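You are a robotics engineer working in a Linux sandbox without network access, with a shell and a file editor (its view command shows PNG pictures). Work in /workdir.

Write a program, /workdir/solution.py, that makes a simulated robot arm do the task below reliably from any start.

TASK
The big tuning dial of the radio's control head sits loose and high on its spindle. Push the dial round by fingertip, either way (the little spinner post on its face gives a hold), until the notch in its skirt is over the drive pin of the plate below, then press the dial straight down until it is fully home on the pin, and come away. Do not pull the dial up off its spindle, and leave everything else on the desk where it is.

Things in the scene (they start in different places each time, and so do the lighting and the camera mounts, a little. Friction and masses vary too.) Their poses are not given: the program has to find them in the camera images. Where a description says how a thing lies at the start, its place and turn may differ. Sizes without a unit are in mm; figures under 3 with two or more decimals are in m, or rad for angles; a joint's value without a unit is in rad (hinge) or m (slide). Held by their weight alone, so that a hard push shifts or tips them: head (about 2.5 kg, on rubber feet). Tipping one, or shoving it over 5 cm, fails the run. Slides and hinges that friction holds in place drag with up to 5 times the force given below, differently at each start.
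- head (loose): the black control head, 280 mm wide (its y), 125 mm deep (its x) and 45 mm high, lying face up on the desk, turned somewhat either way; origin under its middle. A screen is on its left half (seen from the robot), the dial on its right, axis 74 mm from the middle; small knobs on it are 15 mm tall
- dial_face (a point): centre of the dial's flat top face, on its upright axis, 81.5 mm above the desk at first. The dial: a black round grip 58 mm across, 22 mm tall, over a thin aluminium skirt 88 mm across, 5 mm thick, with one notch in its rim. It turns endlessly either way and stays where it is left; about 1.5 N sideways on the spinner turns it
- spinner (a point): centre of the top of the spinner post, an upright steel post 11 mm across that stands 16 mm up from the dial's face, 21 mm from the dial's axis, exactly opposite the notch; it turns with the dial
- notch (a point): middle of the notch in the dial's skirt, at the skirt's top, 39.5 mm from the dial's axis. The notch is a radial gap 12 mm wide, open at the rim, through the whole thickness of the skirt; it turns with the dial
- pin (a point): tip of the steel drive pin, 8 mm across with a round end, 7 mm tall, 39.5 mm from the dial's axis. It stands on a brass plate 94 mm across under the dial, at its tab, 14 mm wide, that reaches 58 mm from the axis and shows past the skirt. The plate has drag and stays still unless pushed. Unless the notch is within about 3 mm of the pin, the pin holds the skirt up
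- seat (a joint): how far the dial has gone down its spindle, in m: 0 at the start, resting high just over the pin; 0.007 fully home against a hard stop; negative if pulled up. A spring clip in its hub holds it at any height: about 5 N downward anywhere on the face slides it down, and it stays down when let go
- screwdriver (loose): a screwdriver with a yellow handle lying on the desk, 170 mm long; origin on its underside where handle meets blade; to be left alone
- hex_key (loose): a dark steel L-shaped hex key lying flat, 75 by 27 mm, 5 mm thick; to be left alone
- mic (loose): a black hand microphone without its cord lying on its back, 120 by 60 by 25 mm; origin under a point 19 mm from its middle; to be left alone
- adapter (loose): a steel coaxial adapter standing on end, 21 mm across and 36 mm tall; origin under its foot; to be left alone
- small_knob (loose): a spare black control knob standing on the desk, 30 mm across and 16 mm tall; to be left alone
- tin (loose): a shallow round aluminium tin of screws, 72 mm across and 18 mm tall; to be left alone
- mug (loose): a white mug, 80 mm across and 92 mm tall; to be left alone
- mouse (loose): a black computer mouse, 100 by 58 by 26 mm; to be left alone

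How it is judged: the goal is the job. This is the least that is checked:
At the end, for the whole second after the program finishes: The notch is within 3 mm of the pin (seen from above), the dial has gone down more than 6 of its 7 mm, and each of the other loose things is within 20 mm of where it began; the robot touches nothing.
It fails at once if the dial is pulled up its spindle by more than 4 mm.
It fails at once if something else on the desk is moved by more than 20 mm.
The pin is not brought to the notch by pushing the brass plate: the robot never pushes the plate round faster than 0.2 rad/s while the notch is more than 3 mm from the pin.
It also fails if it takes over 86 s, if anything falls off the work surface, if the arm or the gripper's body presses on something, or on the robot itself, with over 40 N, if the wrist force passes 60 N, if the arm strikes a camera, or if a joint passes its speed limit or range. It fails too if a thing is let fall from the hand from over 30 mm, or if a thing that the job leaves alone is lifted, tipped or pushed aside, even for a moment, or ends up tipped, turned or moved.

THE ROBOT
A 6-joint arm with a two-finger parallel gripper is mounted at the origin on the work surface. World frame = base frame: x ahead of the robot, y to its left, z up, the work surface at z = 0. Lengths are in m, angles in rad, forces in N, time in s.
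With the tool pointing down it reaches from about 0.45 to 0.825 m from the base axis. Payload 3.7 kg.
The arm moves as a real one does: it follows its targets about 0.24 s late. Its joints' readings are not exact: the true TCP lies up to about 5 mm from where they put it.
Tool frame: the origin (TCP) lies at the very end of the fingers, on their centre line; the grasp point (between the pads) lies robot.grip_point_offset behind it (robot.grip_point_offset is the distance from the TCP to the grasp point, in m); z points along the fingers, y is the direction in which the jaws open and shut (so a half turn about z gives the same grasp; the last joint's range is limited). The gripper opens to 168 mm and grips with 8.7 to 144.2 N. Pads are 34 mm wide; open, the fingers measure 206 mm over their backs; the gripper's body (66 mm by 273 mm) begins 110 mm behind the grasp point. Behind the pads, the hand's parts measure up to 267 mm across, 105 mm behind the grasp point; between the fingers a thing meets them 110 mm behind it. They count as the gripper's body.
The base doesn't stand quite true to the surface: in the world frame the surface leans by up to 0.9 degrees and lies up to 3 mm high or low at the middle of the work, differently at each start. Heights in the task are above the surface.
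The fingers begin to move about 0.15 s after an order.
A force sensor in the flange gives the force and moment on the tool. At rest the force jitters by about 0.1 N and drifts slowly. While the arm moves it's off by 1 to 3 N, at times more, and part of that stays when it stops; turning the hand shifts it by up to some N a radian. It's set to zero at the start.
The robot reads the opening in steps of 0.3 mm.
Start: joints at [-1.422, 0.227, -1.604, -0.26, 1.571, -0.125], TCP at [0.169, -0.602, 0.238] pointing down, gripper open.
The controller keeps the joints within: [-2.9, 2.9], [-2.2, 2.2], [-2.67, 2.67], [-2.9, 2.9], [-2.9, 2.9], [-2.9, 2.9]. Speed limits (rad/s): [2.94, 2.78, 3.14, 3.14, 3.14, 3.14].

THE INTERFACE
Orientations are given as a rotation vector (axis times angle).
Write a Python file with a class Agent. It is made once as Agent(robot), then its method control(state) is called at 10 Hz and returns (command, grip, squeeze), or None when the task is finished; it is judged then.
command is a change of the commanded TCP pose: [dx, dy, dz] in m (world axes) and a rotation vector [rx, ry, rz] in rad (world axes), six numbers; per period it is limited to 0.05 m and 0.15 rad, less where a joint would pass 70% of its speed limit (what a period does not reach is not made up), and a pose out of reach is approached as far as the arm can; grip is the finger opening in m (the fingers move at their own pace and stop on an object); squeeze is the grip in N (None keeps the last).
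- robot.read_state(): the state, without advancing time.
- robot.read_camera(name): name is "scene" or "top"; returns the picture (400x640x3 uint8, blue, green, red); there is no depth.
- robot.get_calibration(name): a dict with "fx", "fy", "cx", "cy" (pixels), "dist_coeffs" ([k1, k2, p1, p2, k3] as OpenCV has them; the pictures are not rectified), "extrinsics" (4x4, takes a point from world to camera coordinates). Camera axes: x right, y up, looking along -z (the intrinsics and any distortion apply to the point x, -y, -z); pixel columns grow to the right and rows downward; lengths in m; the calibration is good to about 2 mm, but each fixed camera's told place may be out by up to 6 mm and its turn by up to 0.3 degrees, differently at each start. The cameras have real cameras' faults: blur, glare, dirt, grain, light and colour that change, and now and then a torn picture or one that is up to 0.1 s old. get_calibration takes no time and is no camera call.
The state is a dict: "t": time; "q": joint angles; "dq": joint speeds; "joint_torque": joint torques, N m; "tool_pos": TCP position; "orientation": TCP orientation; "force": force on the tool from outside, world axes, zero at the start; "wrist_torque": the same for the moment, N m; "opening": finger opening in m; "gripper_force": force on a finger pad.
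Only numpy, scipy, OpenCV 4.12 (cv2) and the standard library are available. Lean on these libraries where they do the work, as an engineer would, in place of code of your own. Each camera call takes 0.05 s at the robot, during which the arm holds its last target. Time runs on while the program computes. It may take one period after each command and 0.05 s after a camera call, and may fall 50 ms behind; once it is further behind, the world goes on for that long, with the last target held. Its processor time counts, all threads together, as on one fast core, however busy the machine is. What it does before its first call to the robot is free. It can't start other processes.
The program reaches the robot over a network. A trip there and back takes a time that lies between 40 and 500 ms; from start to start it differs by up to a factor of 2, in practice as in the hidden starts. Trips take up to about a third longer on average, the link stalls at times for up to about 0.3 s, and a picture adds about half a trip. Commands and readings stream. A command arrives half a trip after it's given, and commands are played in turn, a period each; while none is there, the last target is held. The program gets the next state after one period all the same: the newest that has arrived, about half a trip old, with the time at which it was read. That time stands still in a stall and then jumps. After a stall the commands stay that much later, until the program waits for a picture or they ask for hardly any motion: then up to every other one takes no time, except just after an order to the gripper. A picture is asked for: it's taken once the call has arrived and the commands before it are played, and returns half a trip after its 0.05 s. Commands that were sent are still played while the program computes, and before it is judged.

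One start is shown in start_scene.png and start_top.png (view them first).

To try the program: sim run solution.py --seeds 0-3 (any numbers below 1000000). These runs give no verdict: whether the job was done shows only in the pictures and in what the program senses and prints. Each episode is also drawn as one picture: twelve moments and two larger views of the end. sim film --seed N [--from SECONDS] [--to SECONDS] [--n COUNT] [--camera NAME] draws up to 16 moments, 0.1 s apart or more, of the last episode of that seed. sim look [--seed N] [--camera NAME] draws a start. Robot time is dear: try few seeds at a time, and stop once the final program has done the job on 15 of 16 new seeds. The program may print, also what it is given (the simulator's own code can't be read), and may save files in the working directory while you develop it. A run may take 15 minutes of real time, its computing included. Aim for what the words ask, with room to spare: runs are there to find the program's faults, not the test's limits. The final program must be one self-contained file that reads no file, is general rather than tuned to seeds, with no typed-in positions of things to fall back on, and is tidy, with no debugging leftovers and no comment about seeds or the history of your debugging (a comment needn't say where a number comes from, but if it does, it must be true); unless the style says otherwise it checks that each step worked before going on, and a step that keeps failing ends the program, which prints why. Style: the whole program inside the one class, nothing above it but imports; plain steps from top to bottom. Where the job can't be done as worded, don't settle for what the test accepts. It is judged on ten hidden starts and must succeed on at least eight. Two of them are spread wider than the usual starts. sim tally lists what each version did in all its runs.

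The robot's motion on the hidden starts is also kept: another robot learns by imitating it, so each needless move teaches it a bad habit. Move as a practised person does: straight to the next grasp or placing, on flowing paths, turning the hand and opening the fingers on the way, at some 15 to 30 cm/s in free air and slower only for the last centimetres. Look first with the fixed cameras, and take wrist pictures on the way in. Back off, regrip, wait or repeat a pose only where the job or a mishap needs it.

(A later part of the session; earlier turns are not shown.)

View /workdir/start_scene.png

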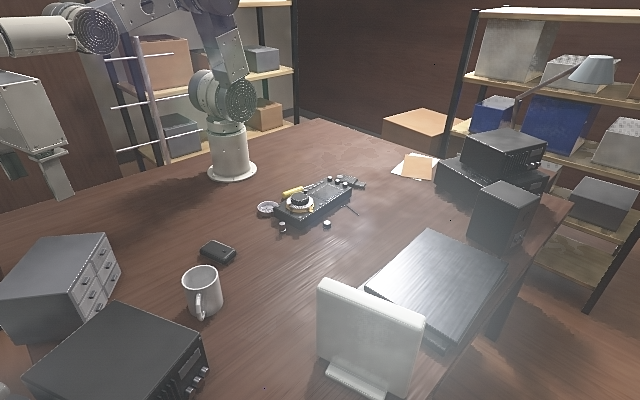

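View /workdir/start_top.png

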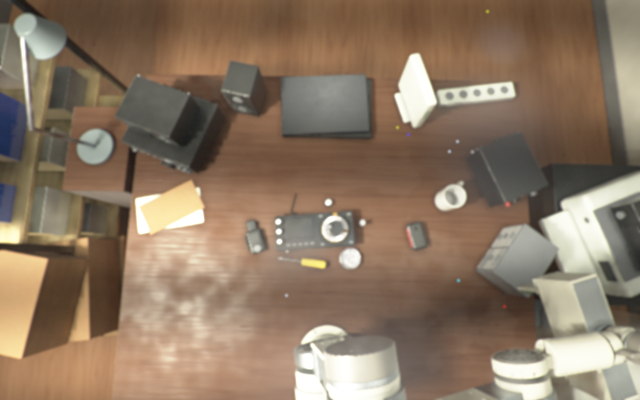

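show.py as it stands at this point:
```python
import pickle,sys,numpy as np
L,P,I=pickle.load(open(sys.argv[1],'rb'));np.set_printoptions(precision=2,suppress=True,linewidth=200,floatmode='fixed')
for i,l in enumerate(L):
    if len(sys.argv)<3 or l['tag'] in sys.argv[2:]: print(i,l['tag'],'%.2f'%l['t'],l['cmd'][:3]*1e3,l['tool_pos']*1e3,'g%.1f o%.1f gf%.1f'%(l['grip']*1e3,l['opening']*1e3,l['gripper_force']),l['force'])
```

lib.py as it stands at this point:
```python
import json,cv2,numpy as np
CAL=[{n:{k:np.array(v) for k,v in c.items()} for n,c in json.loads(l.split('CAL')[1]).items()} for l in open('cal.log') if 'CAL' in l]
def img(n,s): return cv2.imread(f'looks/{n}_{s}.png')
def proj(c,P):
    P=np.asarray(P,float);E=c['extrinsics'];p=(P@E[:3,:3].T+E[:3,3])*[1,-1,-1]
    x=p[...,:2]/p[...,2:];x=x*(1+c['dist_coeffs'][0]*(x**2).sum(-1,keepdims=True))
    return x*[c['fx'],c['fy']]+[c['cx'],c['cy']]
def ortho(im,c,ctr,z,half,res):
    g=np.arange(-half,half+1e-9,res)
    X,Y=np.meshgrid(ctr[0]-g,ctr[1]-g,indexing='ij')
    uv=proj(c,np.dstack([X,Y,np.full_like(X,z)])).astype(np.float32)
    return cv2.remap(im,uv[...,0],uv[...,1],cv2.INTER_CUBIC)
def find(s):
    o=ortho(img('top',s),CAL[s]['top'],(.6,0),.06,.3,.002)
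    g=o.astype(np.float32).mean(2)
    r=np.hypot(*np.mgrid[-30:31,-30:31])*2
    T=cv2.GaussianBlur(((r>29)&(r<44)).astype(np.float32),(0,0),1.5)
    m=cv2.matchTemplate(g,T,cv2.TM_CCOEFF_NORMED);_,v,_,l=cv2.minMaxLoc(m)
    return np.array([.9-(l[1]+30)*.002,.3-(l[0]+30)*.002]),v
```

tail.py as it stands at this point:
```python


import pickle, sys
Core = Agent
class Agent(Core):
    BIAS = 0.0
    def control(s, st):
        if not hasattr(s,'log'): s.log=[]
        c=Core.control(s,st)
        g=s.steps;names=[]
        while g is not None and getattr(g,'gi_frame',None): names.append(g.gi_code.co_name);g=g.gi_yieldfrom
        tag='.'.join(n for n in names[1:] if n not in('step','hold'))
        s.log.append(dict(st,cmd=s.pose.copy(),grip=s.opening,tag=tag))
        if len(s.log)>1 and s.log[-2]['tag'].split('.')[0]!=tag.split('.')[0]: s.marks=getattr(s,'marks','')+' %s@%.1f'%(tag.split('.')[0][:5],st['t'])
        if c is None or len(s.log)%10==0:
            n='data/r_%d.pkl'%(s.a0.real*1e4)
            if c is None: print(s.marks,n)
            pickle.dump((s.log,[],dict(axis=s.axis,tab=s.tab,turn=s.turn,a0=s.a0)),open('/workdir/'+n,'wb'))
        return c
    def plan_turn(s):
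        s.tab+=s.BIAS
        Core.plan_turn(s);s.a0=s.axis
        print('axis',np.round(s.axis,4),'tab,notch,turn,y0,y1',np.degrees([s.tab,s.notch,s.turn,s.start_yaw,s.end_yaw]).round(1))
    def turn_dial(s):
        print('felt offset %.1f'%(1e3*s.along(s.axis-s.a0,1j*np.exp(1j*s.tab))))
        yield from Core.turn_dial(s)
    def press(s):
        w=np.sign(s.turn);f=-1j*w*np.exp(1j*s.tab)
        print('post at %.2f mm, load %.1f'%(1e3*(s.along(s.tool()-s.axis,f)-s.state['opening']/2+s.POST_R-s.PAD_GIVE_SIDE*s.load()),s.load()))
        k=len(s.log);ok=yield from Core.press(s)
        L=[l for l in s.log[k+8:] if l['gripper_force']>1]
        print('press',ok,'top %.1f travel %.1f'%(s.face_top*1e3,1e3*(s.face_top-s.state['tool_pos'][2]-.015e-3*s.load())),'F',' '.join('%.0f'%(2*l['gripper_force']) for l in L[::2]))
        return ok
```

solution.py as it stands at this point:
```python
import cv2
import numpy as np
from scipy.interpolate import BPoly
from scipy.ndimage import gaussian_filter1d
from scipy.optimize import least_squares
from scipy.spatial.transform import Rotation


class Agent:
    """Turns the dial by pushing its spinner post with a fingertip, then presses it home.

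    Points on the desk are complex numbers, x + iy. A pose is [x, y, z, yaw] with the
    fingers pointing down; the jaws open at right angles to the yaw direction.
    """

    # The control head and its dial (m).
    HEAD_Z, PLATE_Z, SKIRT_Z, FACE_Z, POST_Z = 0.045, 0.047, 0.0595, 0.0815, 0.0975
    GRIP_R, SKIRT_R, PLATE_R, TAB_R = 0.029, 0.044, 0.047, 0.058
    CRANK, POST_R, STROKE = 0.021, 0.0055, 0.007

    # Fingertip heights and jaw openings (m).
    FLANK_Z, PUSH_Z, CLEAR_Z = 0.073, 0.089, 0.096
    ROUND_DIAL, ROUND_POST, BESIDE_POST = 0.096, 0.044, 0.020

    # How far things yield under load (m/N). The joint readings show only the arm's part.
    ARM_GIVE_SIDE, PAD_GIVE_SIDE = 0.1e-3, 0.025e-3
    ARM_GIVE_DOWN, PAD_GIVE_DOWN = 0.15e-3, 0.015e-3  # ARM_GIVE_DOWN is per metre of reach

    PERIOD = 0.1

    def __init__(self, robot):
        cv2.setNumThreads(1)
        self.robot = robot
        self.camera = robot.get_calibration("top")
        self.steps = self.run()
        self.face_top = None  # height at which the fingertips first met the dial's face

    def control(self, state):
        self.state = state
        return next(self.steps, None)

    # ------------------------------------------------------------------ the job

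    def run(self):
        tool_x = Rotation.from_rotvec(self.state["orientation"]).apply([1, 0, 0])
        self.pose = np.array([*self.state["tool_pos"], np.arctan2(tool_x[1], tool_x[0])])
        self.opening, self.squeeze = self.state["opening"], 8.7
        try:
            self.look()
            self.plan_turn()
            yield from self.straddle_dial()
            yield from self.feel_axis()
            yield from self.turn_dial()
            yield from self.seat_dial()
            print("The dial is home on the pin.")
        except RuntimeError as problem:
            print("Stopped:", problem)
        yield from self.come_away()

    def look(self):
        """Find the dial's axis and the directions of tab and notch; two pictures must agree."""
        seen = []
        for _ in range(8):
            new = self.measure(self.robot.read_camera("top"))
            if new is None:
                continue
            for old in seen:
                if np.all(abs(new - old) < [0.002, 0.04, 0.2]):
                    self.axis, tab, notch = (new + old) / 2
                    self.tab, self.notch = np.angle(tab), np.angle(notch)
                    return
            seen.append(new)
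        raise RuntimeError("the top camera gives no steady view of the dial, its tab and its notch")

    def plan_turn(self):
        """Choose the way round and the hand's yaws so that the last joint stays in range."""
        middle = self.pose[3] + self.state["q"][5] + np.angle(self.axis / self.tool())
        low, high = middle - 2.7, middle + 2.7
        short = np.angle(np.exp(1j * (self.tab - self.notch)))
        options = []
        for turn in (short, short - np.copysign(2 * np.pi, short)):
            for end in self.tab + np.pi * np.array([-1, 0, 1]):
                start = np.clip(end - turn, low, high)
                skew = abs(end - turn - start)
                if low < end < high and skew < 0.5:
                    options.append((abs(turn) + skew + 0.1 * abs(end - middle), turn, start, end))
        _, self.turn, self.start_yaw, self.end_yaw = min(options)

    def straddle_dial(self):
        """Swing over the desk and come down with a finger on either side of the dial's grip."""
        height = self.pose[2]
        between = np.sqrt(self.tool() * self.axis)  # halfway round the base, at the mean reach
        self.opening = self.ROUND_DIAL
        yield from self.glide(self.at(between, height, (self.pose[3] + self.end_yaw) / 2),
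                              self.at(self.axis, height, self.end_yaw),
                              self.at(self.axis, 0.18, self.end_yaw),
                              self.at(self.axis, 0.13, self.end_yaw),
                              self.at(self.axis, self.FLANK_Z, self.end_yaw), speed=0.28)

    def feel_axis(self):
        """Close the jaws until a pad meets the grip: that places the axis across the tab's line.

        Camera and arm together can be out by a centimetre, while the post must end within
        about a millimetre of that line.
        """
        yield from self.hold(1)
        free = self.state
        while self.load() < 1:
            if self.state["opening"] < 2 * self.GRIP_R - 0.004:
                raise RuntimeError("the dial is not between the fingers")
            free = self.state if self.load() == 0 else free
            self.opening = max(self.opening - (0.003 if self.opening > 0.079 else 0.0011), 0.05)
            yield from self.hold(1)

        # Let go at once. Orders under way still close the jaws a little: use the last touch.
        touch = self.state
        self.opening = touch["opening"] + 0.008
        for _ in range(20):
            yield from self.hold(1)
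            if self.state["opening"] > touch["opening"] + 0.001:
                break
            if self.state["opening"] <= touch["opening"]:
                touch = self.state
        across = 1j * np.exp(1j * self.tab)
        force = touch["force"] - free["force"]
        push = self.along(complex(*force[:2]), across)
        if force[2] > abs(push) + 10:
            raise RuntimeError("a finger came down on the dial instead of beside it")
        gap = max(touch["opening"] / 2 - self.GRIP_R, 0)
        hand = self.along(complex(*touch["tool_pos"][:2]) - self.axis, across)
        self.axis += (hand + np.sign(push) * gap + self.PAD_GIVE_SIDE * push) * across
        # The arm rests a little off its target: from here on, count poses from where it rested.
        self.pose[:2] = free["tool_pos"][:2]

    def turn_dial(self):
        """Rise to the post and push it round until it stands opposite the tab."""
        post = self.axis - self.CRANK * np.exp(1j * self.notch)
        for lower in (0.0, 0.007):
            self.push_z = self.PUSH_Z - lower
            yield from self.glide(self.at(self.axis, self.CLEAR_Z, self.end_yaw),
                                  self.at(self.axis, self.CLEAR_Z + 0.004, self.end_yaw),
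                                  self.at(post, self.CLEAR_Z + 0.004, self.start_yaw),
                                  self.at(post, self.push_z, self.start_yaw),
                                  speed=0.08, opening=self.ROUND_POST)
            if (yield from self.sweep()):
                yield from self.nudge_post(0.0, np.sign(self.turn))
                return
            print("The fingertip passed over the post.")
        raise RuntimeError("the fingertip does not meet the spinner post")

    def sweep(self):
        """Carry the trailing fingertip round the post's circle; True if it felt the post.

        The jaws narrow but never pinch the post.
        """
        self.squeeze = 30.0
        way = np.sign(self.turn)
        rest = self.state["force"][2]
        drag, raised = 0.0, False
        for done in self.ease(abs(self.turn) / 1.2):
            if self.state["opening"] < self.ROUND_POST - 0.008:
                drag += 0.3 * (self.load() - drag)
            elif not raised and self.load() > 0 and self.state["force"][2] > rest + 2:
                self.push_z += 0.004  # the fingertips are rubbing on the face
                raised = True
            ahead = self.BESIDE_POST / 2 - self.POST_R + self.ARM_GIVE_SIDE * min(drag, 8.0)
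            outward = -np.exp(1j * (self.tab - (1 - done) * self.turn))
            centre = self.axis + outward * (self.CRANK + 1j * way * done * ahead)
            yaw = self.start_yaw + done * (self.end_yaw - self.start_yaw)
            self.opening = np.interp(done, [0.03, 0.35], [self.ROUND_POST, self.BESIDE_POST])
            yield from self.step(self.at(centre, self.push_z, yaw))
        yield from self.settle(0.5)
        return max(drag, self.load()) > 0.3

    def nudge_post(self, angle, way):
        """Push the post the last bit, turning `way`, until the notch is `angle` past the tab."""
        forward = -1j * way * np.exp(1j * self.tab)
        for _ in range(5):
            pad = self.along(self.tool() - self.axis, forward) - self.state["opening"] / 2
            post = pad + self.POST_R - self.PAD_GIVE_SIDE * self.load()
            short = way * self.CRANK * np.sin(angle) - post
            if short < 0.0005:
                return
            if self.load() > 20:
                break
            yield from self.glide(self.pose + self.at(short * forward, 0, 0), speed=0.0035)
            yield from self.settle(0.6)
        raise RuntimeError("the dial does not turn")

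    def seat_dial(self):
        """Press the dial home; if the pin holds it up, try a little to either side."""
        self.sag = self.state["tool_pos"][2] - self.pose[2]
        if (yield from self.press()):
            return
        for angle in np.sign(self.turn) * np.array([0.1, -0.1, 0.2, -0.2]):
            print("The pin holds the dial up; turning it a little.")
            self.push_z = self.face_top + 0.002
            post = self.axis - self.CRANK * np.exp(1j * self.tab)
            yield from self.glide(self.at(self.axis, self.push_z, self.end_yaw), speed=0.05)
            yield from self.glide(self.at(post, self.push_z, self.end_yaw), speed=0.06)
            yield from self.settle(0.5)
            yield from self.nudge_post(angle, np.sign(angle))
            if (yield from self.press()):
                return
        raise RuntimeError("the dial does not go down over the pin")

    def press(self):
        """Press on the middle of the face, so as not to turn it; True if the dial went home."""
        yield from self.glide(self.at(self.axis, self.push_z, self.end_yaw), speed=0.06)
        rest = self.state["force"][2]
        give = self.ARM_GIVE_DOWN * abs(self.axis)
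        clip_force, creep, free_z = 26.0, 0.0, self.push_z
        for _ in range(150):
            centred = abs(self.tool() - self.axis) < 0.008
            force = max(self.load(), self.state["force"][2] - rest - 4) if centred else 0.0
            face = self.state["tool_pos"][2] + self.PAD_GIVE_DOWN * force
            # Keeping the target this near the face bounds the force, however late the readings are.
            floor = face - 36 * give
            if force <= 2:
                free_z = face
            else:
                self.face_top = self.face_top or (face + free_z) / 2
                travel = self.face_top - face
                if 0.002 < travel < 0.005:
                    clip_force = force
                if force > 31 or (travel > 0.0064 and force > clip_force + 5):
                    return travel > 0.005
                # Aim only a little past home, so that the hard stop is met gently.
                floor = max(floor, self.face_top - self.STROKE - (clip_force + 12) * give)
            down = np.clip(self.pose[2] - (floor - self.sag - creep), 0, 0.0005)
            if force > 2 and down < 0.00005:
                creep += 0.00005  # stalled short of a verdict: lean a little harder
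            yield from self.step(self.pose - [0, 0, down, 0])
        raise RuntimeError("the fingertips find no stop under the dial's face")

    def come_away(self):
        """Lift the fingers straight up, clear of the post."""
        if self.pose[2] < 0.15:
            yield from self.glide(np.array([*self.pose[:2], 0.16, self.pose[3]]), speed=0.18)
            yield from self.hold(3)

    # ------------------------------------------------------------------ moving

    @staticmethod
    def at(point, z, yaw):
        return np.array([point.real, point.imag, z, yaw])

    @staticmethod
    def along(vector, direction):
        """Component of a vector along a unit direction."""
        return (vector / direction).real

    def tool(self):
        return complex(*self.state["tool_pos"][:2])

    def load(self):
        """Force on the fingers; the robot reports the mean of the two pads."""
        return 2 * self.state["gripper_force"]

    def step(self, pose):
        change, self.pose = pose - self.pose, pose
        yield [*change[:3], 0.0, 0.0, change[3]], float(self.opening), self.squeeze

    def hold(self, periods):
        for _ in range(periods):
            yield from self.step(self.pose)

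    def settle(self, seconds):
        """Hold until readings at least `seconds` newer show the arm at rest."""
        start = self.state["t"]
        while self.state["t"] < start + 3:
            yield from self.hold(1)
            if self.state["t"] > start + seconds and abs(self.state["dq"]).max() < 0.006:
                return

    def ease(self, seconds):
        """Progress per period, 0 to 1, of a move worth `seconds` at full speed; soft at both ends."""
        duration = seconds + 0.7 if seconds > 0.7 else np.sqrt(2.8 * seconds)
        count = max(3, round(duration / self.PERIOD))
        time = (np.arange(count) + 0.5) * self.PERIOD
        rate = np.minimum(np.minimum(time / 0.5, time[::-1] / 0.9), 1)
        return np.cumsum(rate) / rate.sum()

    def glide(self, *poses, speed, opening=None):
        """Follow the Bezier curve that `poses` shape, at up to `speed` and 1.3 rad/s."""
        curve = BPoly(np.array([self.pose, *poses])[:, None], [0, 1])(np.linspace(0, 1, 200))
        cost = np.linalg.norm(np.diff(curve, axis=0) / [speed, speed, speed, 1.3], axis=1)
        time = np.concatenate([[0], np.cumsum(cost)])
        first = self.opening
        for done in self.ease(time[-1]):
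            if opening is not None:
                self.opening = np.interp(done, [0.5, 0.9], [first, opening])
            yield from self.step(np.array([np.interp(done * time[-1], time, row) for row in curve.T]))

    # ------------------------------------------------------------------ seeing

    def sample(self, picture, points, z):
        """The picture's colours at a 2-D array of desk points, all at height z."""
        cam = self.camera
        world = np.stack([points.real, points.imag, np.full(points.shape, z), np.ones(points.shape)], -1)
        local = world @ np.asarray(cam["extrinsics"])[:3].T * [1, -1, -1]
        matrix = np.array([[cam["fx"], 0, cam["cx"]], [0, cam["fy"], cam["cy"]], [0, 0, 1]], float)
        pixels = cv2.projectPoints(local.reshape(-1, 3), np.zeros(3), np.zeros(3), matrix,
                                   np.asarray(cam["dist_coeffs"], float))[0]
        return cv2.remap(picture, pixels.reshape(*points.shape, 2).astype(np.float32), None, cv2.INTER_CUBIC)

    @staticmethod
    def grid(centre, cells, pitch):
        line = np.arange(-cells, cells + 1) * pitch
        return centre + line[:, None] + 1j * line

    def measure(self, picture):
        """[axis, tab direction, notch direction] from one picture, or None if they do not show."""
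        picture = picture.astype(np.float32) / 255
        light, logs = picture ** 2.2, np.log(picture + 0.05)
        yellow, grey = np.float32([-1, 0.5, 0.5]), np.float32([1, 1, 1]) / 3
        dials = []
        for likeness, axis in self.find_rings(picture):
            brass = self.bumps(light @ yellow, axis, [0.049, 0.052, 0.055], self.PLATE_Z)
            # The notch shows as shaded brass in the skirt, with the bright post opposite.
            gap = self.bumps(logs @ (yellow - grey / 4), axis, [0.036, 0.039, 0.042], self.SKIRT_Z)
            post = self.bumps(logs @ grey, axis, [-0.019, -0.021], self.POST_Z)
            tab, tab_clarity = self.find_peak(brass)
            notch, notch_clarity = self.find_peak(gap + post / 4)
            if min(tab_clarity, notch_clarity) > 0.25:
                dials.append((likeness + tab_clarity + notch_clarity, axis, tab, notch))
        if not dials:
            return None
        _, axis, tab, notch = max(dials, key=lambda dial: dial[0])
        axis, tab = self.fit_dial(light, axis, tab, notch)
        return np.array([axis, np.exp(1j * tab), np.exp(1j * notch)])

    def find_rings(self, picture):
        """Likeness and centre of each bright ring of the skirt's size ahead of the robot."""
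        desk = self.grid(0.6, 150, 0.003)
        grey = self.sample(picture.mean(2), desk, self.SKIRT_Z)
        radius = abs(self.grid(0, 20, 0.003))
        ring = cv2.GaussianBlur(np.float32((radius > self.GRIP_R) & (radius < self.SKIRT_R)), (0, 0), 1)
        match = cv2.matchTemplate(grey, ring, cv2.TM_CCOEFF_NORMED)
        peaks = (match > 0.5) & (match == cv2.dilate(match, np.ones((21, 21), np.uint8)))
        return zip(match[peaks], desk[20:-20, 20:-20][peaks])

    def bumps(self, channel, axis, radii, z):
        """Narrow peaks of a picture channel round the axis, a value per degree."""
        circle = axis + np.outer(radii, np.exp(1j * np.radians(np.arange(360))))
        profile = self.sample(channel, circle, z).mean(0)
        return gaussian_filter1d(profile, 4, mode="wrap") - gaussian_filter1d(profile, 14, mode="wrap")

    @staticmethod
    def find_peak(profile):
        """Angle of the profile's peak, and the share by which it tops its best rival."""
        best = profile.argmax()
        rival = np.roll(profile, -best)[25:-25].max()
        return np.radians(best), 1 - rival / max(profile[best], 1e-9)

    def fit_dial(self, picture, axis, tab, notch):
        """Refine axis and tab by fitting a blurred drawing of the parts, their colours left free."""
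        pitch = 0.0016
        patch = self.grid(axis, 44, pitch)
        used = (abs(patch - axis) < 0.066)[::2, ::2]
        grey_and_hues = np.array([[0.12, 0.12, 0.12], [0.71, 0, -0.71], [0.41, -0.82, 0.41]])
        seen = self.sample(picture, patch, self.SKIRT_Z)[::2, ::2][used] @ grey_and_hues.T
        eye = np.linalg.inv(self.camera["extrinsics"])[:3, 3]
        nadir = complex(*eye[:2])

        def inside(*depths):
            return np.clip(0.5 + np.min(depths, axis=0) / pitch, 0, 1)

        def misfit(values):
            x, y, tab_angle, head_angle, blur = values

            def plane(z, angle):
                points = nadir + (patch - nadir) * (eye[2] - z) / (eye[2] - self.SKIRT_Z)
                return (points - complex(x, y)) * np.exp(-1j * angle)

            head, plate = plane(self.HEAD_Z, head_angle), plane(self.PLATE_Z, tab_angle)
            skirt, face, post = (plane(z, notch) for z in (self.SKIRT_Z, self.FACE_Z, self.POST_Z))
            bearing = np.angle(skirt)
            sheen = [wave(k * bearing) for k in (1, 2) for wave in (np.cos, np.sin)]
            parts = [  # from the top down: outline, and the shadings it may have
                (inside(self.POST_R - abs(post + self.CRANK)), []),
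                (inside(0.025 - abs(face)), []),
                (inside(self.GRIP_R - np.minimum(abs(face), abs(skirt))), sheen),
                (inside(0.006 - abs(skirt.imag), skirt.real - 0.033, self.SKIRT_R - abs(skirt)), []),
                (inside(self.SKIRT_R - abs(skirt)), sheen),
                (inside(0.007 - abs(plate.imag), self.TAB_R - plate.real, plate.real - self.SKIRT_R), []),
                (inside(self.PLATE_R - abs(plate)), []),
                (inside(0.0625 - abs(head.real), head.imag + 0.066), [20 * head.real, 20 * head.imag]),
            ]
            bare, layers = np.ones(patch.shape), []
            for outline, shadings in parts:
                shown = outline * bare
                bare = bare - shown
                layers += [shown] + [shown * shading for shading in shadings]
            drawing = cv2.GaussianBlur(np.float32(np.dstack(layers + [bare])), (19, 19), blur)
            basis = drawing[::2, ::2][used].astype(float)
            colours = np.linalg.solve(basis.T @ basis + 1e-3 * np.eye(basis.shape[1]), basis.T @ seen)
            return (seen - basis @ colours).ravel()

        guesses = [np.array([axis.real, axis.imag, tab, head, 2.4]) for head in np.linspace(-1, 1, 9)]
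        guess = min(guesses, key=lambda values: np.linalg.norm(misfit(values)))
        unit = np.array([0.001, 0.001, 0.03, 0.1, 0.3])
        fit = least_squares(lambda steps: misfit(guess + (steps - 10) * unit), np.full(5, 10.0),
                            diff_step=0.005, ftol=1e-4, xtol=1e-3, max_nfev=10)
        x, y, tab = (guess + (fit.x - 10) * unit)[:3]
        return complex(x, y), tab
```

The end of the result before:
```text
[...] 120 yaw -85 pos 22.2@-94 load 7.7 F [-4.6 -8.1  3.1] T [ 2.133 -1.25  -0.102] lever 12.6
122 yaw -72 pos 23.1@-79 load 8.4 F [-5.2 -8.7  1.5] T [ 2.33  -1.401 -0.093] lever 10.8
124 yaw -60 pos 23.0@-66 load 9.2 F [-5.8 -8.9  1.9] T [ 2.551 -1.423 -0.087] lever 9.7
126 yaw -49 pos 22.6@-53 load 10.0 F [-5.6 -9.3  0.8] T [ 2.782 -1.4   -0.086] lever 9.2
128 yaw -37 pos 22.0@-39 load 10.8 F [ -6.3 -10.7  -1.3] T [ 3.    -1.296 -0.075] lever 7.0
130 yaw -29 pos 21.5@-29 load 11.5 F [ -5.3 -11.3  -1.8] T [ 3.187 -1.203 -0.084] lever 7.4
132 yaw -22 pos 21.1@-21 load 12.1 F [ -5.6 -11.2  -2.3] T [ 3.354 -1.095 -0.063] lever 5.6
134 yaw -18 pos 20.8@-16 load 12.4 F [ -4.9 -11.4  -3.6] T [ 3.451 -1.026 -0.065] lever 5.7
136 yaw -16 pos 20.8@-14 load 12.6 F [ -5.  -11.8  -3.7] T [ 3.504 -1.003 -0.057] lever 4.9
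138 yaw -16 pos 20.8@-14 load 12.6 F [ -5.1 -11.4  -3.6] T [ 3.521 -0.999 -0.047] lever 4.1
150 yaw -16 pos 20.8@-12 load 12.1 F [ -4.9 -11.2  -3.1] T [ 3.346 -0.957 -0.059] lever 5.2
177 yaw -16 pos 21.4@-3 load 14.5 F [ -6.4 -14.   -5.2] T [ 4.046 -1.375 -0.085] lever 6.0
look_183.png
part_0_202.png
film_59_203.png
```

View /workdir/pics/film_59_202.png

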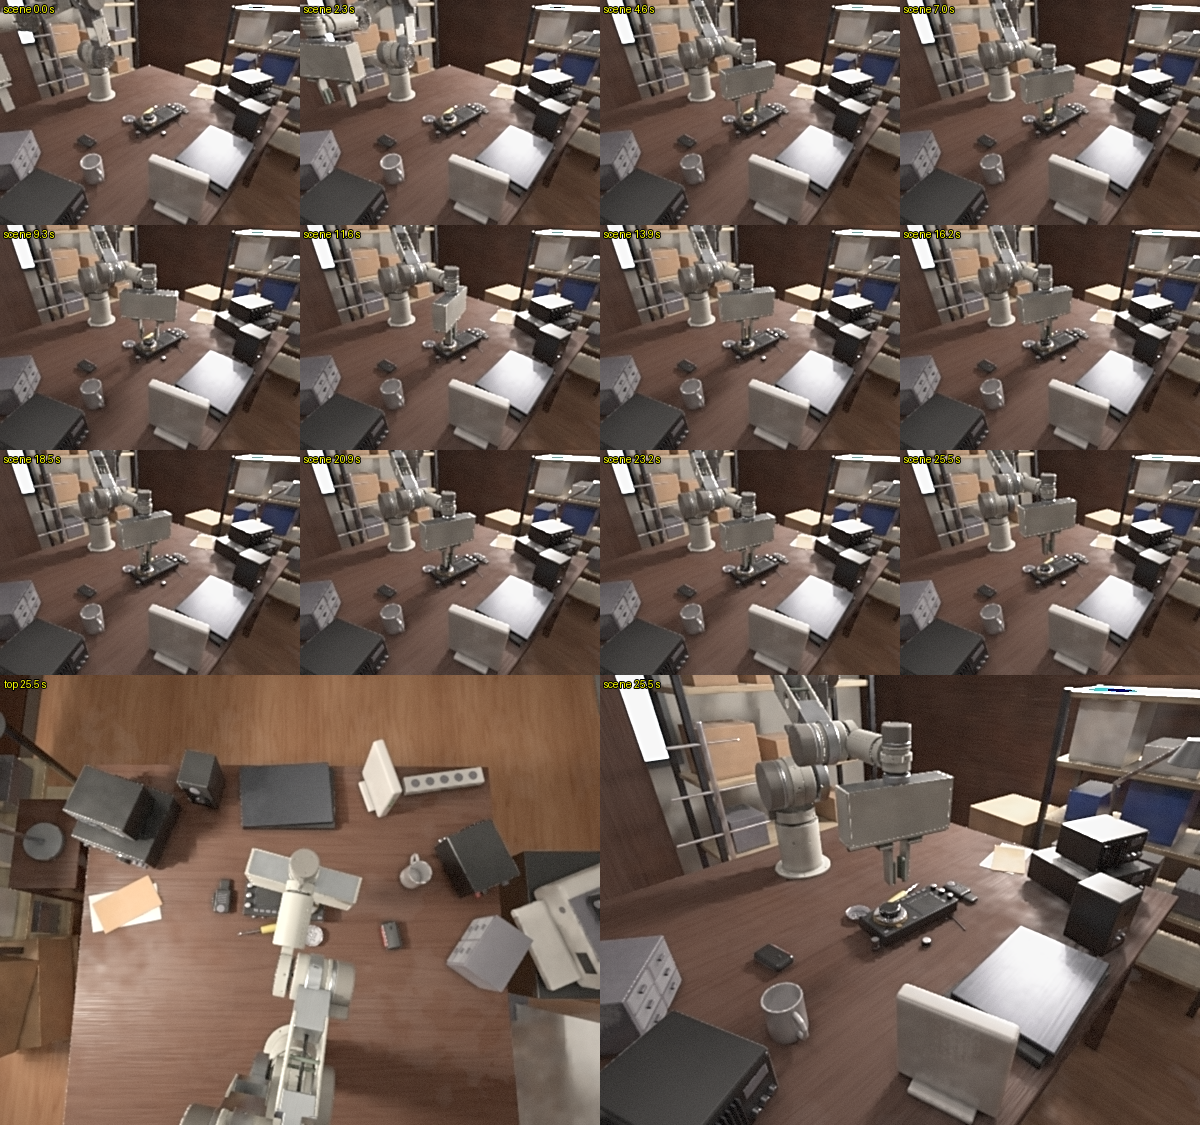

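```bash
cd /workdir; python3 show.py data/r_5270.pkl | sed -n '66,80p'; cat > tail5.py <<'E'


Dev = Agent
class Agent(Dev):
    def look(s):
        Dev.look(s);s.im0=[s.robot.read_camera(n) for n in('top','scene')]
    def seat_dial(s):
        k=len(s.log);yield from s.glide(s.at(s.axis-.021*np.exp(1j*s.tab),s.push_z,s.end_yaw),speed=.03)
        yield from s.glide(s.at(s.axis,.2,s.end_yaw)*[0,0,1,0]+s.pose*[1,1,0,1],s.at(s.axis,.25,s.end_yaw),s.at(s.axis*np.exp(.6j),.25,s.end_yaw),speed=.3)
        yield from s.settle(.5)
        im1=[s.robot.read_camera(n) for n in('top','scene')]
        pickle.dump((s.im0,im1,s.camera,s.robot.get_calibration('scene'),s.a0),open('/workdir/data/ba.pkl','wb'))
        post=s.axis-.021*np.exp(1j*s.tab);s.opening=.04
        yield from s.glide(s.at(post,.25,s.end_yaw),s.at(post,.15,s.end_yaw),s.at(post,.12,s.end_yaw),s.at(post,s.push_z,s.end_yaw),speed=.25)
        s.opening=.02
        yield from s.settle(.5)
        for a,b in((0,-2.4),(-2.4,1.0)):
            o=[]
            for x in np.linspace(a,b,int(abs(b-a)/.05)):
                yield from s.step(s.at(s.axis-.021*np.exp(1j*(s.tab+x)),s.push_z,s.end_yaw+x));o.append('%.0f:%.1f'%(np.degrees(x),s.load()))
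            print(*o[::3])
E
cat solution.py tail.py tail5.py > dev.py; sim run dev.py --seeds 202 | grep -v -e drawn -e printed; python3 - <<'E'
import pickle
from lib import *
a,b,ct,cs,c=pickle.load(open('data/ba.pkl','rb'))
o=[ortho(x[0],ct,(c.real,c.imag+.06),.05,.17,.0006)[100:-100] for x in(a,b)]
u,v=proj(cs,[c.real,c.imag+.05,.05]).astype(int)
p=[cv2.resize(x[1][v-35:v+35,u-54:u+54],o[0].shape[1::-1],interpolation=cv2.INTER_CUBIC) for x in(a,b)]
d=lambda o:o+[np.clip(128+2*(o[1].astype(int)-o[0]),0,255).astype(np.uint8)]
cv2.imwrite('v.png',np.vstack([np.hstack(d(o)),np.hstack(d(p))]))
E
```

View /workdir/v.png

```text
65 feel_axis 7.39 [527.10 -24.85  73.00] [527.10 -25.12  73.15] g66.1 o58.1 gf1.3 [-2.07 -2.06  0.69]
66 feel_axis 7.51 [527.10 -24.85  73.00] [527.08 -25.32  73.16] g66.1 o57.8 gf8.7 [-1.90 -0.72  1.09]
67 feel_axis 7.60 [527.10 -24.85  73.00] [527.08 -25.32  73.15] g66.1 o57.8 gf8.7 [-2.02 -0.84  0.88]
68 feel_axis 7.70 [527.10 -24.85  73.00] [527.07 -25.32  73.15] g66.1 o57.8 gf8.7 [-1.75 -0.82  1.23]
69 feel_axis 7.80 [527.10 -24.85  73.00] [527.07 -25.31  73.14] g66.1 o58.4 gf0.0 [-1.29 -0.64  0.32]
70 turn_dial.turn_dial.glide 7.88 [527.11 -25.03  73.80] [527.08 -25.31  73.15] g66.1 o64.4 gf0.0 [-1.38 -0.49  0.27]
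71 turn_dial.turn_dial.glide 8.00 [527.10 -25.06  76.18] [527.07 -25.31  73.15] g66.1 o66.0 gf0.0 [-1.47 -0.57  0.23]
72 turn_dial.turn_dial.glide 8.10 [527.12 -25.11  80.14] [527.07 -25.31  73.15] g66.1 o66.0 gf0.0 [-1.50 -0.21  0.45]
73 turn_dial.turn_dial.glide 8.18 [527.36 -25.23  85.25] [527.07 -25.31  73.15] g66.1 o66.0 gf0.0 [-1.44 -0.30  0.07]
74 turn_dial.turn_dial.glide 8.30 [528.04 -25.41  89.66] [527.07 -25.31  73.14] g66.1 o66.0 gf0.0 [-1.48 -0.36  0.30]
75 turn_dial.turn_dial.glide 8.40 [528.99 -25.63  92.36] [526.63 -25.19  73.07] g66.1 o66.0 gf0.0 [-1.33 -0.45 -0.45]
76 turn_dial.turn_dial.glide 8.50 [529.97 -25.84  94.01] [525.75 -24.93  74.07] g66.1 o66.0 gf0.0 [-1.31 -0.54 -1.31]
77 turn_dial.turn_dial.glide 8.59 [530.98 -26.05  95.12] [526.19 -24.99  77.41] g66.1 o66.0 gf0.0 [-1.11 -1.40 -0.72]
78 turn_dial.turn_dial.glide 8.68 [531.99 -26.25  95.90] [527.04 -25.13  81.93] g66.1 o66.0 gf0.0 [-1.50 -0.87 -0.66]
79 turn_dial.turn_dial.glide 8.78 [533.00 -26.46  96.45] [527.92 -25.30  86.67] g66.1 o66.0 gf0.0 [-1.52  0.31 -1.79]
seed 202: ran (41.83 s, 0.28 s of it while the program computed)
  peaks (forces smoothed over 0.04 s; joint_speed as a share of its limit): {'wrist_N': 16.17, 'joint_speed': 0.41}
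    axis (0.5271-0.0249j) tab,notch,turn,y0,y1 [ -16.   169.   175.  -164.6  -16. ]
    felt offset -0.5
    0:0.0 -9:0.0 -18:0.0 -27:0.0 -36:0.1 -45:2.3 -54:2.0 -63:1.7 -72:1.5 -81:1.3 -90:1.1 -99:1.0 -108:0.8 -117:0.3 -126:0.1 -135:0.0
    -138:0.0 -129:0.0 -120:0.0 -111:0.5 -103:2.4 -94:4.8 -85:7.7 -76:12.0 -68:12.7 -59:13.0 -50:13.9 -42:12.5 -33:11.8 -24:11.5 -15:11.4 -7:8.8 2:2.7 11:1.6 19:1.2 28:1.1 37:1.0 46:1.4 54:3.6
    The dial is home on the pin.
     feel_@5.2 turn_@8.6 seat_@19.4 come_@38.9 @40.3 data/r_5270.pkl
1 run
```

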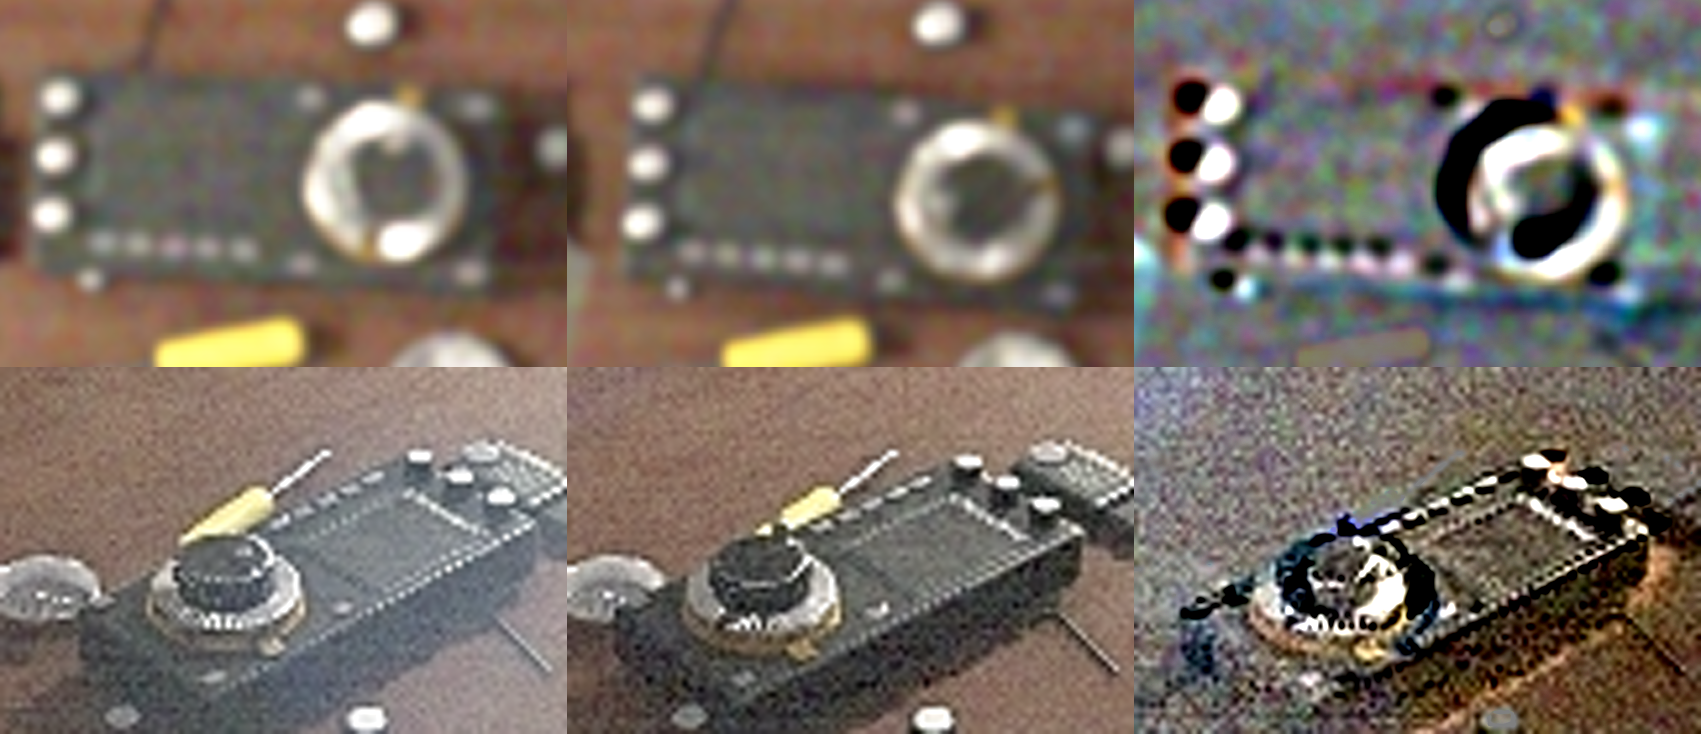

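```bash
cd /workdir; python3 - <<'E'
s=open('/workdir/solution.py').read()
def rep(a,b):
    global s
    assert s.count(a)==1,a
    s=s.replace(a,b)
a=s.index('    def run(');b=s.index('    def look(')
s=s[:a]+'''    def run(self):
        tool_x = Rotation.from_rotvec(self.state["orientation"]).apply([1, 0, 0])
        self.pose = self.start = np.array([*self.state["tool_pos"], np.arctan2(tool_x[1], tool_x[0])])
        self.opening, self.squeeze = self.state["opening"], self.LEAST_SQUEEZE
        # With the last joint at zero, the hand's yaw is its bearing from the base plus this.
        self.yaw_offset = self.pose[3] + self.state["q"][5] - np.angle(self.tool())
        try:
            for second_try in (False, True):
                self.look()
                self.plan_turn()
                yield from self.straddle_dial(second_try)
                yield from self.feel_axis()
                if (yield from self.turn_dial(most_load=15 if second_try else 5)):
                    break
                if second_try:
                    raise RuntimeError("the dial will not turn")
                print("The post binds on the fingertip; starting afresh.")
                yield from self.stand_aside()
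            yield from self.seat_dial()
            print("The dial is home on the pin.")
        except RuntimeError as problem:
            print("Stopped:", problem)
        yield from self.come_away()

'''+s[b:]
a=s.index('    def plan_turn(');b=s.index('        yield from self.hold(1)\n        free = self.state')
s=s[:a]+'''    def plan_turn(self):
        """Choose the way round and the hand's yaws so that the last joint stays in range."""
        middle = np.angle(self.axis) + self.yaw_offset
        low, high = middle - 2.77, middle + 2.77
        short = np.angle(np.exp(1j * (self.tab - self.notch)))
        options = []
        for turn in (short, short - np.copysign(2 * np.pi, short)):
            for end in self.tab + np.pi * np.array([-1, 0, 1]):
                start = np.clip(end - turn, low, high)
                skew = abs(end - turn - start)
                if low < end < high and skew < 0.5:
                    options.append((abs(turn) + 3 * skew + 0.1 * abs(end - middle), turn, start, end))
        _, self.turn, self.start_yaw, self.end_yaw = min(options)
        self.cross_yaw = self.end_yaw - np.copysign(np.pi / 2, self.end_yaw - middle)

    def straddle_dial(self, feel_crosswise):
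        """Swing over the desk and come down with a finger on either side of the dial's grip."""
        yaw = self.cross_yaw if feel_crosswise else self.end_yaw
        height = self.pose[2]
        between = np.sqrt(self.tool() * self.axis)  # halfway round the base, at the mean reach
        self.opening, self.squeeze = self.ROUND_DIAL, self.LEAST_SQUEEZE
        yield from self.glide(self.at(between, height, (self.pose[3] + yaw) / 2),
                              self.at(self.axis, height, yaw),
                              self.at(self.axis, 0.18, yaw),
                              self.at(self.axis, 0.13, yaw),
                              self.at(self.axis, self.FLANK_Z, yaw), speed=0.28)
        if feel_crosswise:
            yield from self.feel_axis()
            self.opening = self.ROUND_DIAL
            yield from self.glide(self.at(self.axis, self.FLANK_Z, self.end_yaw), speed=0.05)

    def feel_axis(self):
        """Close the jaws until a pad meets the grip: that places the axis along the jaws' line.

        Camera and arm together can be out by a centimetre, while the post must end within
        about a millimetre of the line through tab and axis.
        """
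'''+s[b:]
rep("across = 1j * np.exp(1j * self.tab)","across = 1j * np.exp(1j * self.pose[3])")
rep("else 0.0011)","else 0.001)")
a=s.index('    def turn_dial(');b=s.index('    def nudge_post(')
s=s[:a]+'''    def turn_dial(self, most_load):
        """Rise to the post and push it round until it stands opposite the tab; False if it binds."""
        post = self.axis - self.CRANK * np.exp(1j * self.notch)
        for lower in (0.0, 0.007):
            self.push_z = self.PUSH_Z - lower
            yield from self.glide(self.at(self.axis, self.CLEAR_Z, self.end_yaw),
                                  self.at(self.axis, self.CLEAR_Z + 0.004, self.end_yaw),
                                  self.at(post, self.CLEAR_Z + 0.004, self.start_yaw),
                                  self.at(post, self.push_z, self.start_yaw),
                                  speed=0.08, opening=self.ROUND_POST)
            drag = yield from self.sweep(most_load)
            if drag > most_load:
                return False
            if drag > 0.3:
                yield from self.nudge_post(0.0, np.sign(self.turn))
                return True
            print("The fingertip passed over the post.")
        raise RuntimeError("the fingertip does not meet the spinner post")

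    def sweep(self, most_load):
        """Push the post round with the trailing fingertip; returns the force that took.

        The pad is kept square to the post's path, or the post would wedge on it and drag the
        head along. The jaws narrow at the start, but never pinch the post.
        """
        self.squeeze = 30.0
        way = np.sign(self.turn)
        first_skew = self.start_yaw - (self.end_yaw - self.turn)
        rest = self.state["force"][2]
        drag, raised = 0.0, False
        for count, done in enumerate([0, 0, 0, *self.ease(abs(self.turn) / 1.2)], start=1):
            if self.state["opening"] < self.ROUND_POST - 0.012:
                drag += 0.3 * (self.load() - drag)
            elif not raised and self.load() > 0 and self.state["force"][2] > rest + 2:
                self.push_z += 0.004  # the fingertips are rubbing on the face
                raised = True
            if drag > most_load:
                return drag
            narrowed = min(count / 6, 1)
            self.opening = self.ROUND_POST + narrowed * (self.BESIDE_POST - self.ROUND_POST)
            to_go = (1 - done) * self.turn
            skew = first_skew * max(1 - done * abs(self.turn) / (2 * abs(first_skew) + 0.01), 0) ** 2
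            ahead = narrowed * (self.BESIDE_POST / 2 - self.POST_R + self.ARM_GIVE_SIDE * drag)
            outward = -np.exp(1j * (self.tab - to_go))
            centre = self.axis + outward * (self.CRANK + 1j * way * ahead * np.exp(1j * skew))
            yield from self.step(self.at(centre, self.push_z, self.end_yaw - to_go + skew))
        yield from self.settle(0.5)
        return max(drag, self.load())

'''+s[b:]
rep('''        for angle in np.sign(self.turn) * np.array([0.1, -0.1, 0.2, -0.2]):
''','''        for angle in np.sign(self.turn) * np.array([0.1, -0.1, 0.2, -0.2]):
            if self.state["t"] > self.LAST_RETRY:
                break
''')
rep("    PERIOD = 0.1\n","    LEAST_SQUEEZE = 8.7  # N\n    PERIOD, LAST_RETRY = 0.1, 70.0  # s\n")
rep("clip_force, creep, free_z = 26.0, 0.0, self.push_z","clip_force, creep, free_z, centred = 26.0, 0.0, self.push_z, False")
rep("            centred = abs(self.tool() - self.axis) < 0.008\n","            # Until the readings show the hand at the middle, any force comes from the post.\n            centred = centred or abs(self.tool() - self.axis) < 0.003\n")
rep('''    def come_away(self):
        """Lift the fingers straight up, clear of the post."""
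        if self.pose[2] < 0.15:
            yield from self.glide(np.array([*self.pose[:2], 0.16, self.pose[3]]), speed=0.18)
            yield from self.hold(3)
''','''    def stand_aside(self):
        """Let go of the post and return to the start, out of the top camera's way."""
        self.opening = self.ROUND_DIAL
        yield from self.hold(4)
        yield from self.glide(self.raised(0.15), self.raised(self.start[2]), self.raised(self.start[2]),
                              self.start, speed=0.28)
        yield from self.settle(0.3)

    def come_away(self):
        """Lift the fingers straight up, clear of the post."""
        if self.pose[2] < 0.15:
            if self.state["opening"] > self.ROUND_POST:
                self.opening = self.ROUND_DIAL
            yield from self.glide(self.raised(0.16), speed=0.18)
            yield from self.hold(3)
''')
rep('''    def tool(self):
''','''    def raised(self, z):
        return np.array([*self.pose[:2], z, self.pose[3]])

    def tool(self):
''')
rep("        drag, raised = 0.0, False","        drag, lifted = 0.0, False")
rep("elif not raised and","elif not lifted and")
rep("raised = True","lifted = True")
rep('''            if self.state["opening"] > self.ROUND_POST:
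                self.opening = self.ROUND_DIAL
''','')
open('/workdir/solution.py','w').write(s)
s=open('tail.py').read()
rep("    BIAS = 0.0\n","    BIAS = 0.0\n    RAD = 0.0\n")
rep("""        print('felt offset %.1f'%(1e3*s.along(s.axis-s.a0,1j*np.exp(1j*s.tab))))
        yield from Core.turn_dial(s)""","""        print('felt offset',np.round(1e3*(s.axis-s.a0)/np.exp(1j*s.tab),1));k=len(s.log)
        ok=yield from Core.turn_dial(s,most_load)
        print('loads',' '.join('%.1f'%(2*l['gripper_force']) for l in s.log[k::2] if l['gripper_force']>0),'q6 %.2f'%max(abs(l['q'][5]) for l in s.log),'z',s.push_z)
        return ok""")
rep("def turn_dial(s):","def turn_dial(s,most_load):")
rep("s.a0=s.axis\n","s.a0=s.axis;s.axis+=s.RAD*np.exp(1j*s.tab)\n")
open('tail.py','w').write(s)
E
cat > b.sh <<'E'
cat solution.py tail.py | sed "s/BIAS = 0.0/BIAS = $1/;s/RAD = 0.0/RAD = $2/" > dev.py; echo "== bias $1 rad $2"; sim run dev.py --seeds $3 | grep -v -e drawn -e printed -e ' run$'
E
sh b.sh 0 0 202; sh b.sh 0 0.008 202; sh b.sh 0 -0.008 202
```

```text
== bias 0 rad 0
seed 202: ran (23.4 s, 0.15 s of it while the program computed)
  peaks (forces smoothed over 0.04 s; joint_speed as a share of its limit): {'wrist_N': 35.35, 'joint_speed': 0.41}
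    axis (0.5271-0.025j) tab,notch,turn,y0,y1 [ -15.8  168.5 -184.3  148.8  -15.8]
    felt offset (-0-0.4j)
    loads 1.3 2.3 1.9 1.8 1.7 1.5 1.1 1.1 1.1 1.1 1.0 1.0 1.0 1.0 0.9 1.1 1.4 1.4 q6 2.80 z 0.089
    post at -0.04 mm, load 1.4
    press True top 83.2 travel 7.2 F 4 11 11 11 11 11 11 11 11 11
    The dial is home on the pin.
     feel_@4.4 turn_@8.0 seat_@15.7 come_@20.4 @21.9 data/r_5271.pkl
== bias 0 rad 0.008
seed 202: ran (44.5 s, 0.33 s of it while the program computed)
  peaks (forces smoothed over 0.04 s; joint_speed as a share of its limit): {'wrist_N': 44.25, 'joint_speed': 0.42}
    axis (0.5348-0.0271j) tab,notch,turn,y0,y1 [ -15.8  168.5 -184.3  148.8  -15.8]
    felt offset (8-0.3j)
    loads 2.0 2.7 2.8 3.5 3.9 4.2 5.1 q6 2.80 z 0.089
    The post binds on the fingertip; starting afresh.
    axis (0.5349-0.0255j) tab,notch,turn,y0,y1 [-15.9  58.  -73.9  58.  -15.9]
    felt offset (2.5+0.6j)
    loads 1.5 1.6 1.8 1.9 1.9 1.0 1.2 1.7 1.7 1.7 q6 2.80 z 0.089
    post at 0.02 mm, load 1.7
    press True top 82.6 travel 6.6 F 4 11 11 11 11 11 11 11 11 14
    The dial is home on the pin.
     feel_@4.4 turn_@8.0 stand@13.8 strad@18.7 feel_@28.0 turn_@31.6 seat_@36.5 come_@41.4 @42.9 data/r_5272.pkl
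== bias 0 rad -0.008
seed 202: ran (23.67 s, 0.19 s of it while the program computed)
  peaks (forces smoothed over 0.04 s; joint_speed as a share of its limit): {'wrist_N': 35.15, 'joint_speed': 0.41}
    axis (0.5194-0.0228j) tab,notch,turn,y0,y1 [ -15.8  168.5 -184.3  148.8  -15.8]
    felt offset (-8-0.4j)
    loads 2.2 1.7 1.4 1.4 1.6 1.8 1.9 1.8 1.7 1.5 1.4 1.2 1.1 1.0 0.9 1.2 1.4 1.4 q6 2.80 z 0.089
    post at -0.07 mm, load 1.4
    press True top 83.2 travel 7.1 F 6 11 11 11 11 11 11 11 11 11
    The dial is home on the pin.
     feel_@4.4 turn_@8.0 seat_@15.7 come_@20.6 @22.1 data/r_5271.pkl
```

```bash
cd /workdir; python3 - <<'E'
import pickle,numpy as np,glob,os
for f in sorted(glob.glob('data/r_*')):
    L,_,I=pickle.load(open(f,'rb'));P=[i for i,l in enumerate(L) if 'press' in l['tag']]
    if not P: continue
    e=[i for i in P if i+1 not in P][0];seg=L[e-3:e+12];k=max(seg,key=lambda l:l['gripper_force']);l0=L[P[0]]
    sag=l0['tool_pos'][2]-l0['cmd'][2];lead=k['tool_pos'][2]-min(l['cmd'][2] for l in seg)-sag
    print(f,'r %.2f load %.1f |F| %.1f lead %.2f  mm/N %.3f /r %.3f'%(abs(I['axis']),2*k['gripper_force'],np.linalg.norm(k['force']-L[P[12]]['force']),lead*1e3,lead*1e3/2/k['gripper_force'],lead*1e3/2/k['gripper_force']/abs(I['axis'])))
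E
python3 show.py data/r_5272.pkl | tail -32
```

```text
data/r_4210.pkl r 0.44 load 34.3 |F| 42.5 lead 1.46  mm/N 0.043 /r 0.098
data/r_4396.pkl r 0.45 load 21.2 |F| 24.8 lead 1.02  mm/N 0.048 /r 0.106
data/r_4424.pkl r 0.44 load 17.3 |F| 18.9 lead 1.30  mm/N 0.075 /r 0.170
data/r_4645.pkl r 0.46 load 14.1 |F| 16.1 lead 0.88  mm/N 0.062 /r 0.134
data/r_4776.pkl r 0.48 load 26.0 |F| 31.1 lead 1.12  mm/N 0.043 /r 0.090
data/r_4891.pkl r 0.50 load 19.9 |F| 24.1 lead 1.16  mm/N 0.058 /r 0.116
data/r_5048.pkl r 0.51 load 19.9 |F| 22.8 lead 1.25  mm/N 0.063 /r 0.122
data/r_5135.pkl r 0.51 load 17.8 |F| 19.4 lead 1.38  mm/N 0.077 /r 0.150
data/r_5175.pkl r 0.53 load 19.2 |F| 22.1 lead 1.32  mm/N 0.069 /r 0.129
data/r_5271.pkl r 0.52 load 29.2 |F| 35.6 lead 1.28  mm/N 0.044 /r 0.085
data/r_5272.pkl r 0.53 load 36.9 |F| 44.6 lead 1.68  mm/N 0.046 /r 0.086
data/r_5302.pkl r 0.54 load 28.3 |F| 34.4 lead 1.38  mm/N 0.049 /r 0.091
data/r_5490.pkl r 0.55 load 18.1 |F| 21.0 lead 1.60  mm/N 0.088 /r 0.159
data/r_5509.pkl r 0.55 load 18.3 |F| 19.8 lead 1.81  mm/N 0.099 /r 0.180
data/r_5819.pkl r 0.58 load 17.5 |F| 20.8 lead 1.47  mm/N 0.084 /r 0.143
data/r_6249.pkl r 0.63 load 43.1 |F| 49.8 lead 3.95  mm/N 0.092 /r 0.146
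data/r_6781.pkl r 0.69 load 25.9 |F| 31.9 lead 2.02  mm/N 0.078 /r 0.113
382 seat_dial.press.press 39.84 [529.76 -23.47  78.52] [530.13 -23.49  81.37] g20.0 o20.1 gf5.3 [-7.43  2.41 10.85]
383 seat_dial.press.press 39.94 [529.76 -23.47  78.05] [530.12 -23.48  80.90] g20.0 o20.1 gf5.3 [-7.33  2.17 10.95]
384 seat_dial.press.press 40.04 [529.76 -23.47  77.67] [530.13 -23.48  80.52] g20.0 o20.1 gf5.3 [-7.17  1.76 10.96]
385 seat_dial.press.press 40.14 [529.76 -23.47  77.41] [530.13 -23.48  80.25] g20.0 o20.1 gf5.3 [-7.31  1.96 10.85]
386 seat_dial.press.press 40.24 [529.76 -23.47  77.10] [530.13 -23.48  79.95] g20.0 o20.1 gf5.3 [-7.18  2.42 10.32]
387 seat_dial.press.press 40.33 [529.76 -23.47  76.73] [530.13 -23.48  79.58] g20.0 o20.1 gf5.3 [-7.08  2.38 10.60]
388 seat_dial.press.press 40.44 [529.76 -23.47  76.25] [530.13 -23.48  79.10] g20.0 o20.1 gf5.3 [-7.17  2.55 10.53]
389 seat_dial.press.press 40.54 [529.76 -23.47  75.84] [530.13 -23.48  78.68] g20.0 o20.1 gf5.3 [-7.13  2.76 10.28]
390 seat_dial.press.press 40.65 [529.76 -23.47  75.46] [530.13 -23.47  78.30] g20.0 o20.1 gf5.3 [-7.55  2.20 10.55]
391 seat_dial.press.press 40.74 [529.76 -23.47  75.17] [530.14 -23.47  78.02] g20.0 o20.1 gf5.3 [-7.48  2.45 10.84]
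392 seat_dial.press.press 40.84 [529.76 -23.47  74.83] [530.13 -23.47  77.68] g20.0 o20.1 gf5.3 [-7.55  2.35 10.99]
393 seat_dial.press.press 40.92 [529.76 -23.47  74.50] [530.13 -23.47  77.35] g20.0 o20.1 gf5.3 [-7.60  2.58 10.92]
394 seat_dial.press.press 41.03 [529.76 -23.47  74.04] [530.13 -23.47  76.89] g20.0 o20.1 gf5.3 [-7.68  2.35 11.24]
395 seat_dial.press.press 41.13 [529.76 -23.47  73.70] [530.13 -23.47  76.48] g20.0 o20.1 gf5.3 [-7.70  2.79 11.00]
396 seat_dial.press.press 41.24 [529.76 -23.47  73.70] [530.13 -23.47  76.10] g20.0 o20.1 gf5.3 [-7.23  3.20 11.15]
397 seat_dial.press.press 41.34 [529.76 -23.47  73.65] [530.18 -23.48  75.82] g20.0 o20.1 gf7.0 [-8.54  3.10 14.06]
398 come_away.glide 41.44 [529.76 -23.47  75.33] [530.35 -23.51  75.72] g20.0 o20.1 gf10.3 [-13.55   3.95  20.95]
399 come_away.glide 41.53 [529.76 -23.47  80.35] [530.48 -23.54  75.62] g20.0 o20.1 gf13.4 [-17.97   4.58  26.98]
400 come_away.glide 41.64 [529.76 -23.47  88.73] [530.64 -23.57  75.52] g20.0 o20.1 gf16.8 [-22.49   4.77  34.17]
401 come_away.glide 41.73 [529.76 -23.47 100.45] [530.72 -23.59  75.49] g20.0 o20.1 gf18.1 [-24.48   5.01  36.84]
402 come_away.glide 41.84 [529.76 -23.47 114.41] [530.73 -23.59  75.48] g20.0 o20.1 gf18.5 [-24.85   5.07  37.54]
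403 come_away.glide 41.94 [529.76 -23.47 126.50] [530.32 -23.51  75.55] g20.0 o20.1 gf12.7 [-12.92   3.18  25.31]
404 come_away.glide 42.03 [529.76 -23.47 136.74] [528.93 -23.30  76.42] g20.0 o20.1 gf0.0 [-1.68 -0.81 -0.65]
405 come_away.glide 42.15 [529.76 -23.47 145.11] [527.93 -23.11  81.99] g20.0 o20.1 gf0.0 [-1.93 -0.60 -1.78]
406 come_away.glide 42.24 [529.76 -23.47 151.63] [528.83 -23.28  91.30] g20.0 o20.1 gf0.0 [-0.85 -0.71  0.16]
407 come_away.glide 42.33 [529.76 -23.47 156.28] [529.50 -23.42 102.40] g20.0 o20.1 gf0.0 [-1.83 -0.20 -0.89]
408 come_away.glide 42.44 [529.76 -23.47 159.07] [530.05 -23.52 115.96] g20.0 o20.1 gf0.0 [-1.83 -0.79 -0.43]
409 come_away.glide 42.53 [529.76 -23.47 160.00] [530.29 -23.57 126.54] g20.0 o20.1 gf0.0 [-1.82 -0.23 -0.20]
410 come_away 42.64 [529.76 -23.47 160.00] [530.32 -23.57 137.23] g20.0 o20.1 gf0.0 [-1.00 -0.62 -0.51]
411 come_away 42.73 [529.76 -23.47 160.00] [530.26 -23.57 144.03] g20.0 o20.1 gf0.0 [-1.36 -0.59 -0.44]
412 come_away 42.84 [529.76 -23.47 160.00] [530.11 -23.53 151.23] g20.0 o20.1 gf0.0 [-1.71 -0.40 -0.41]
413  42.94 [529.76 -23.47 160.00] [529.96 -23.51 155.33] g20.0 o20.1 gf0.0 [-1.23 -0.91 -0.67]
```

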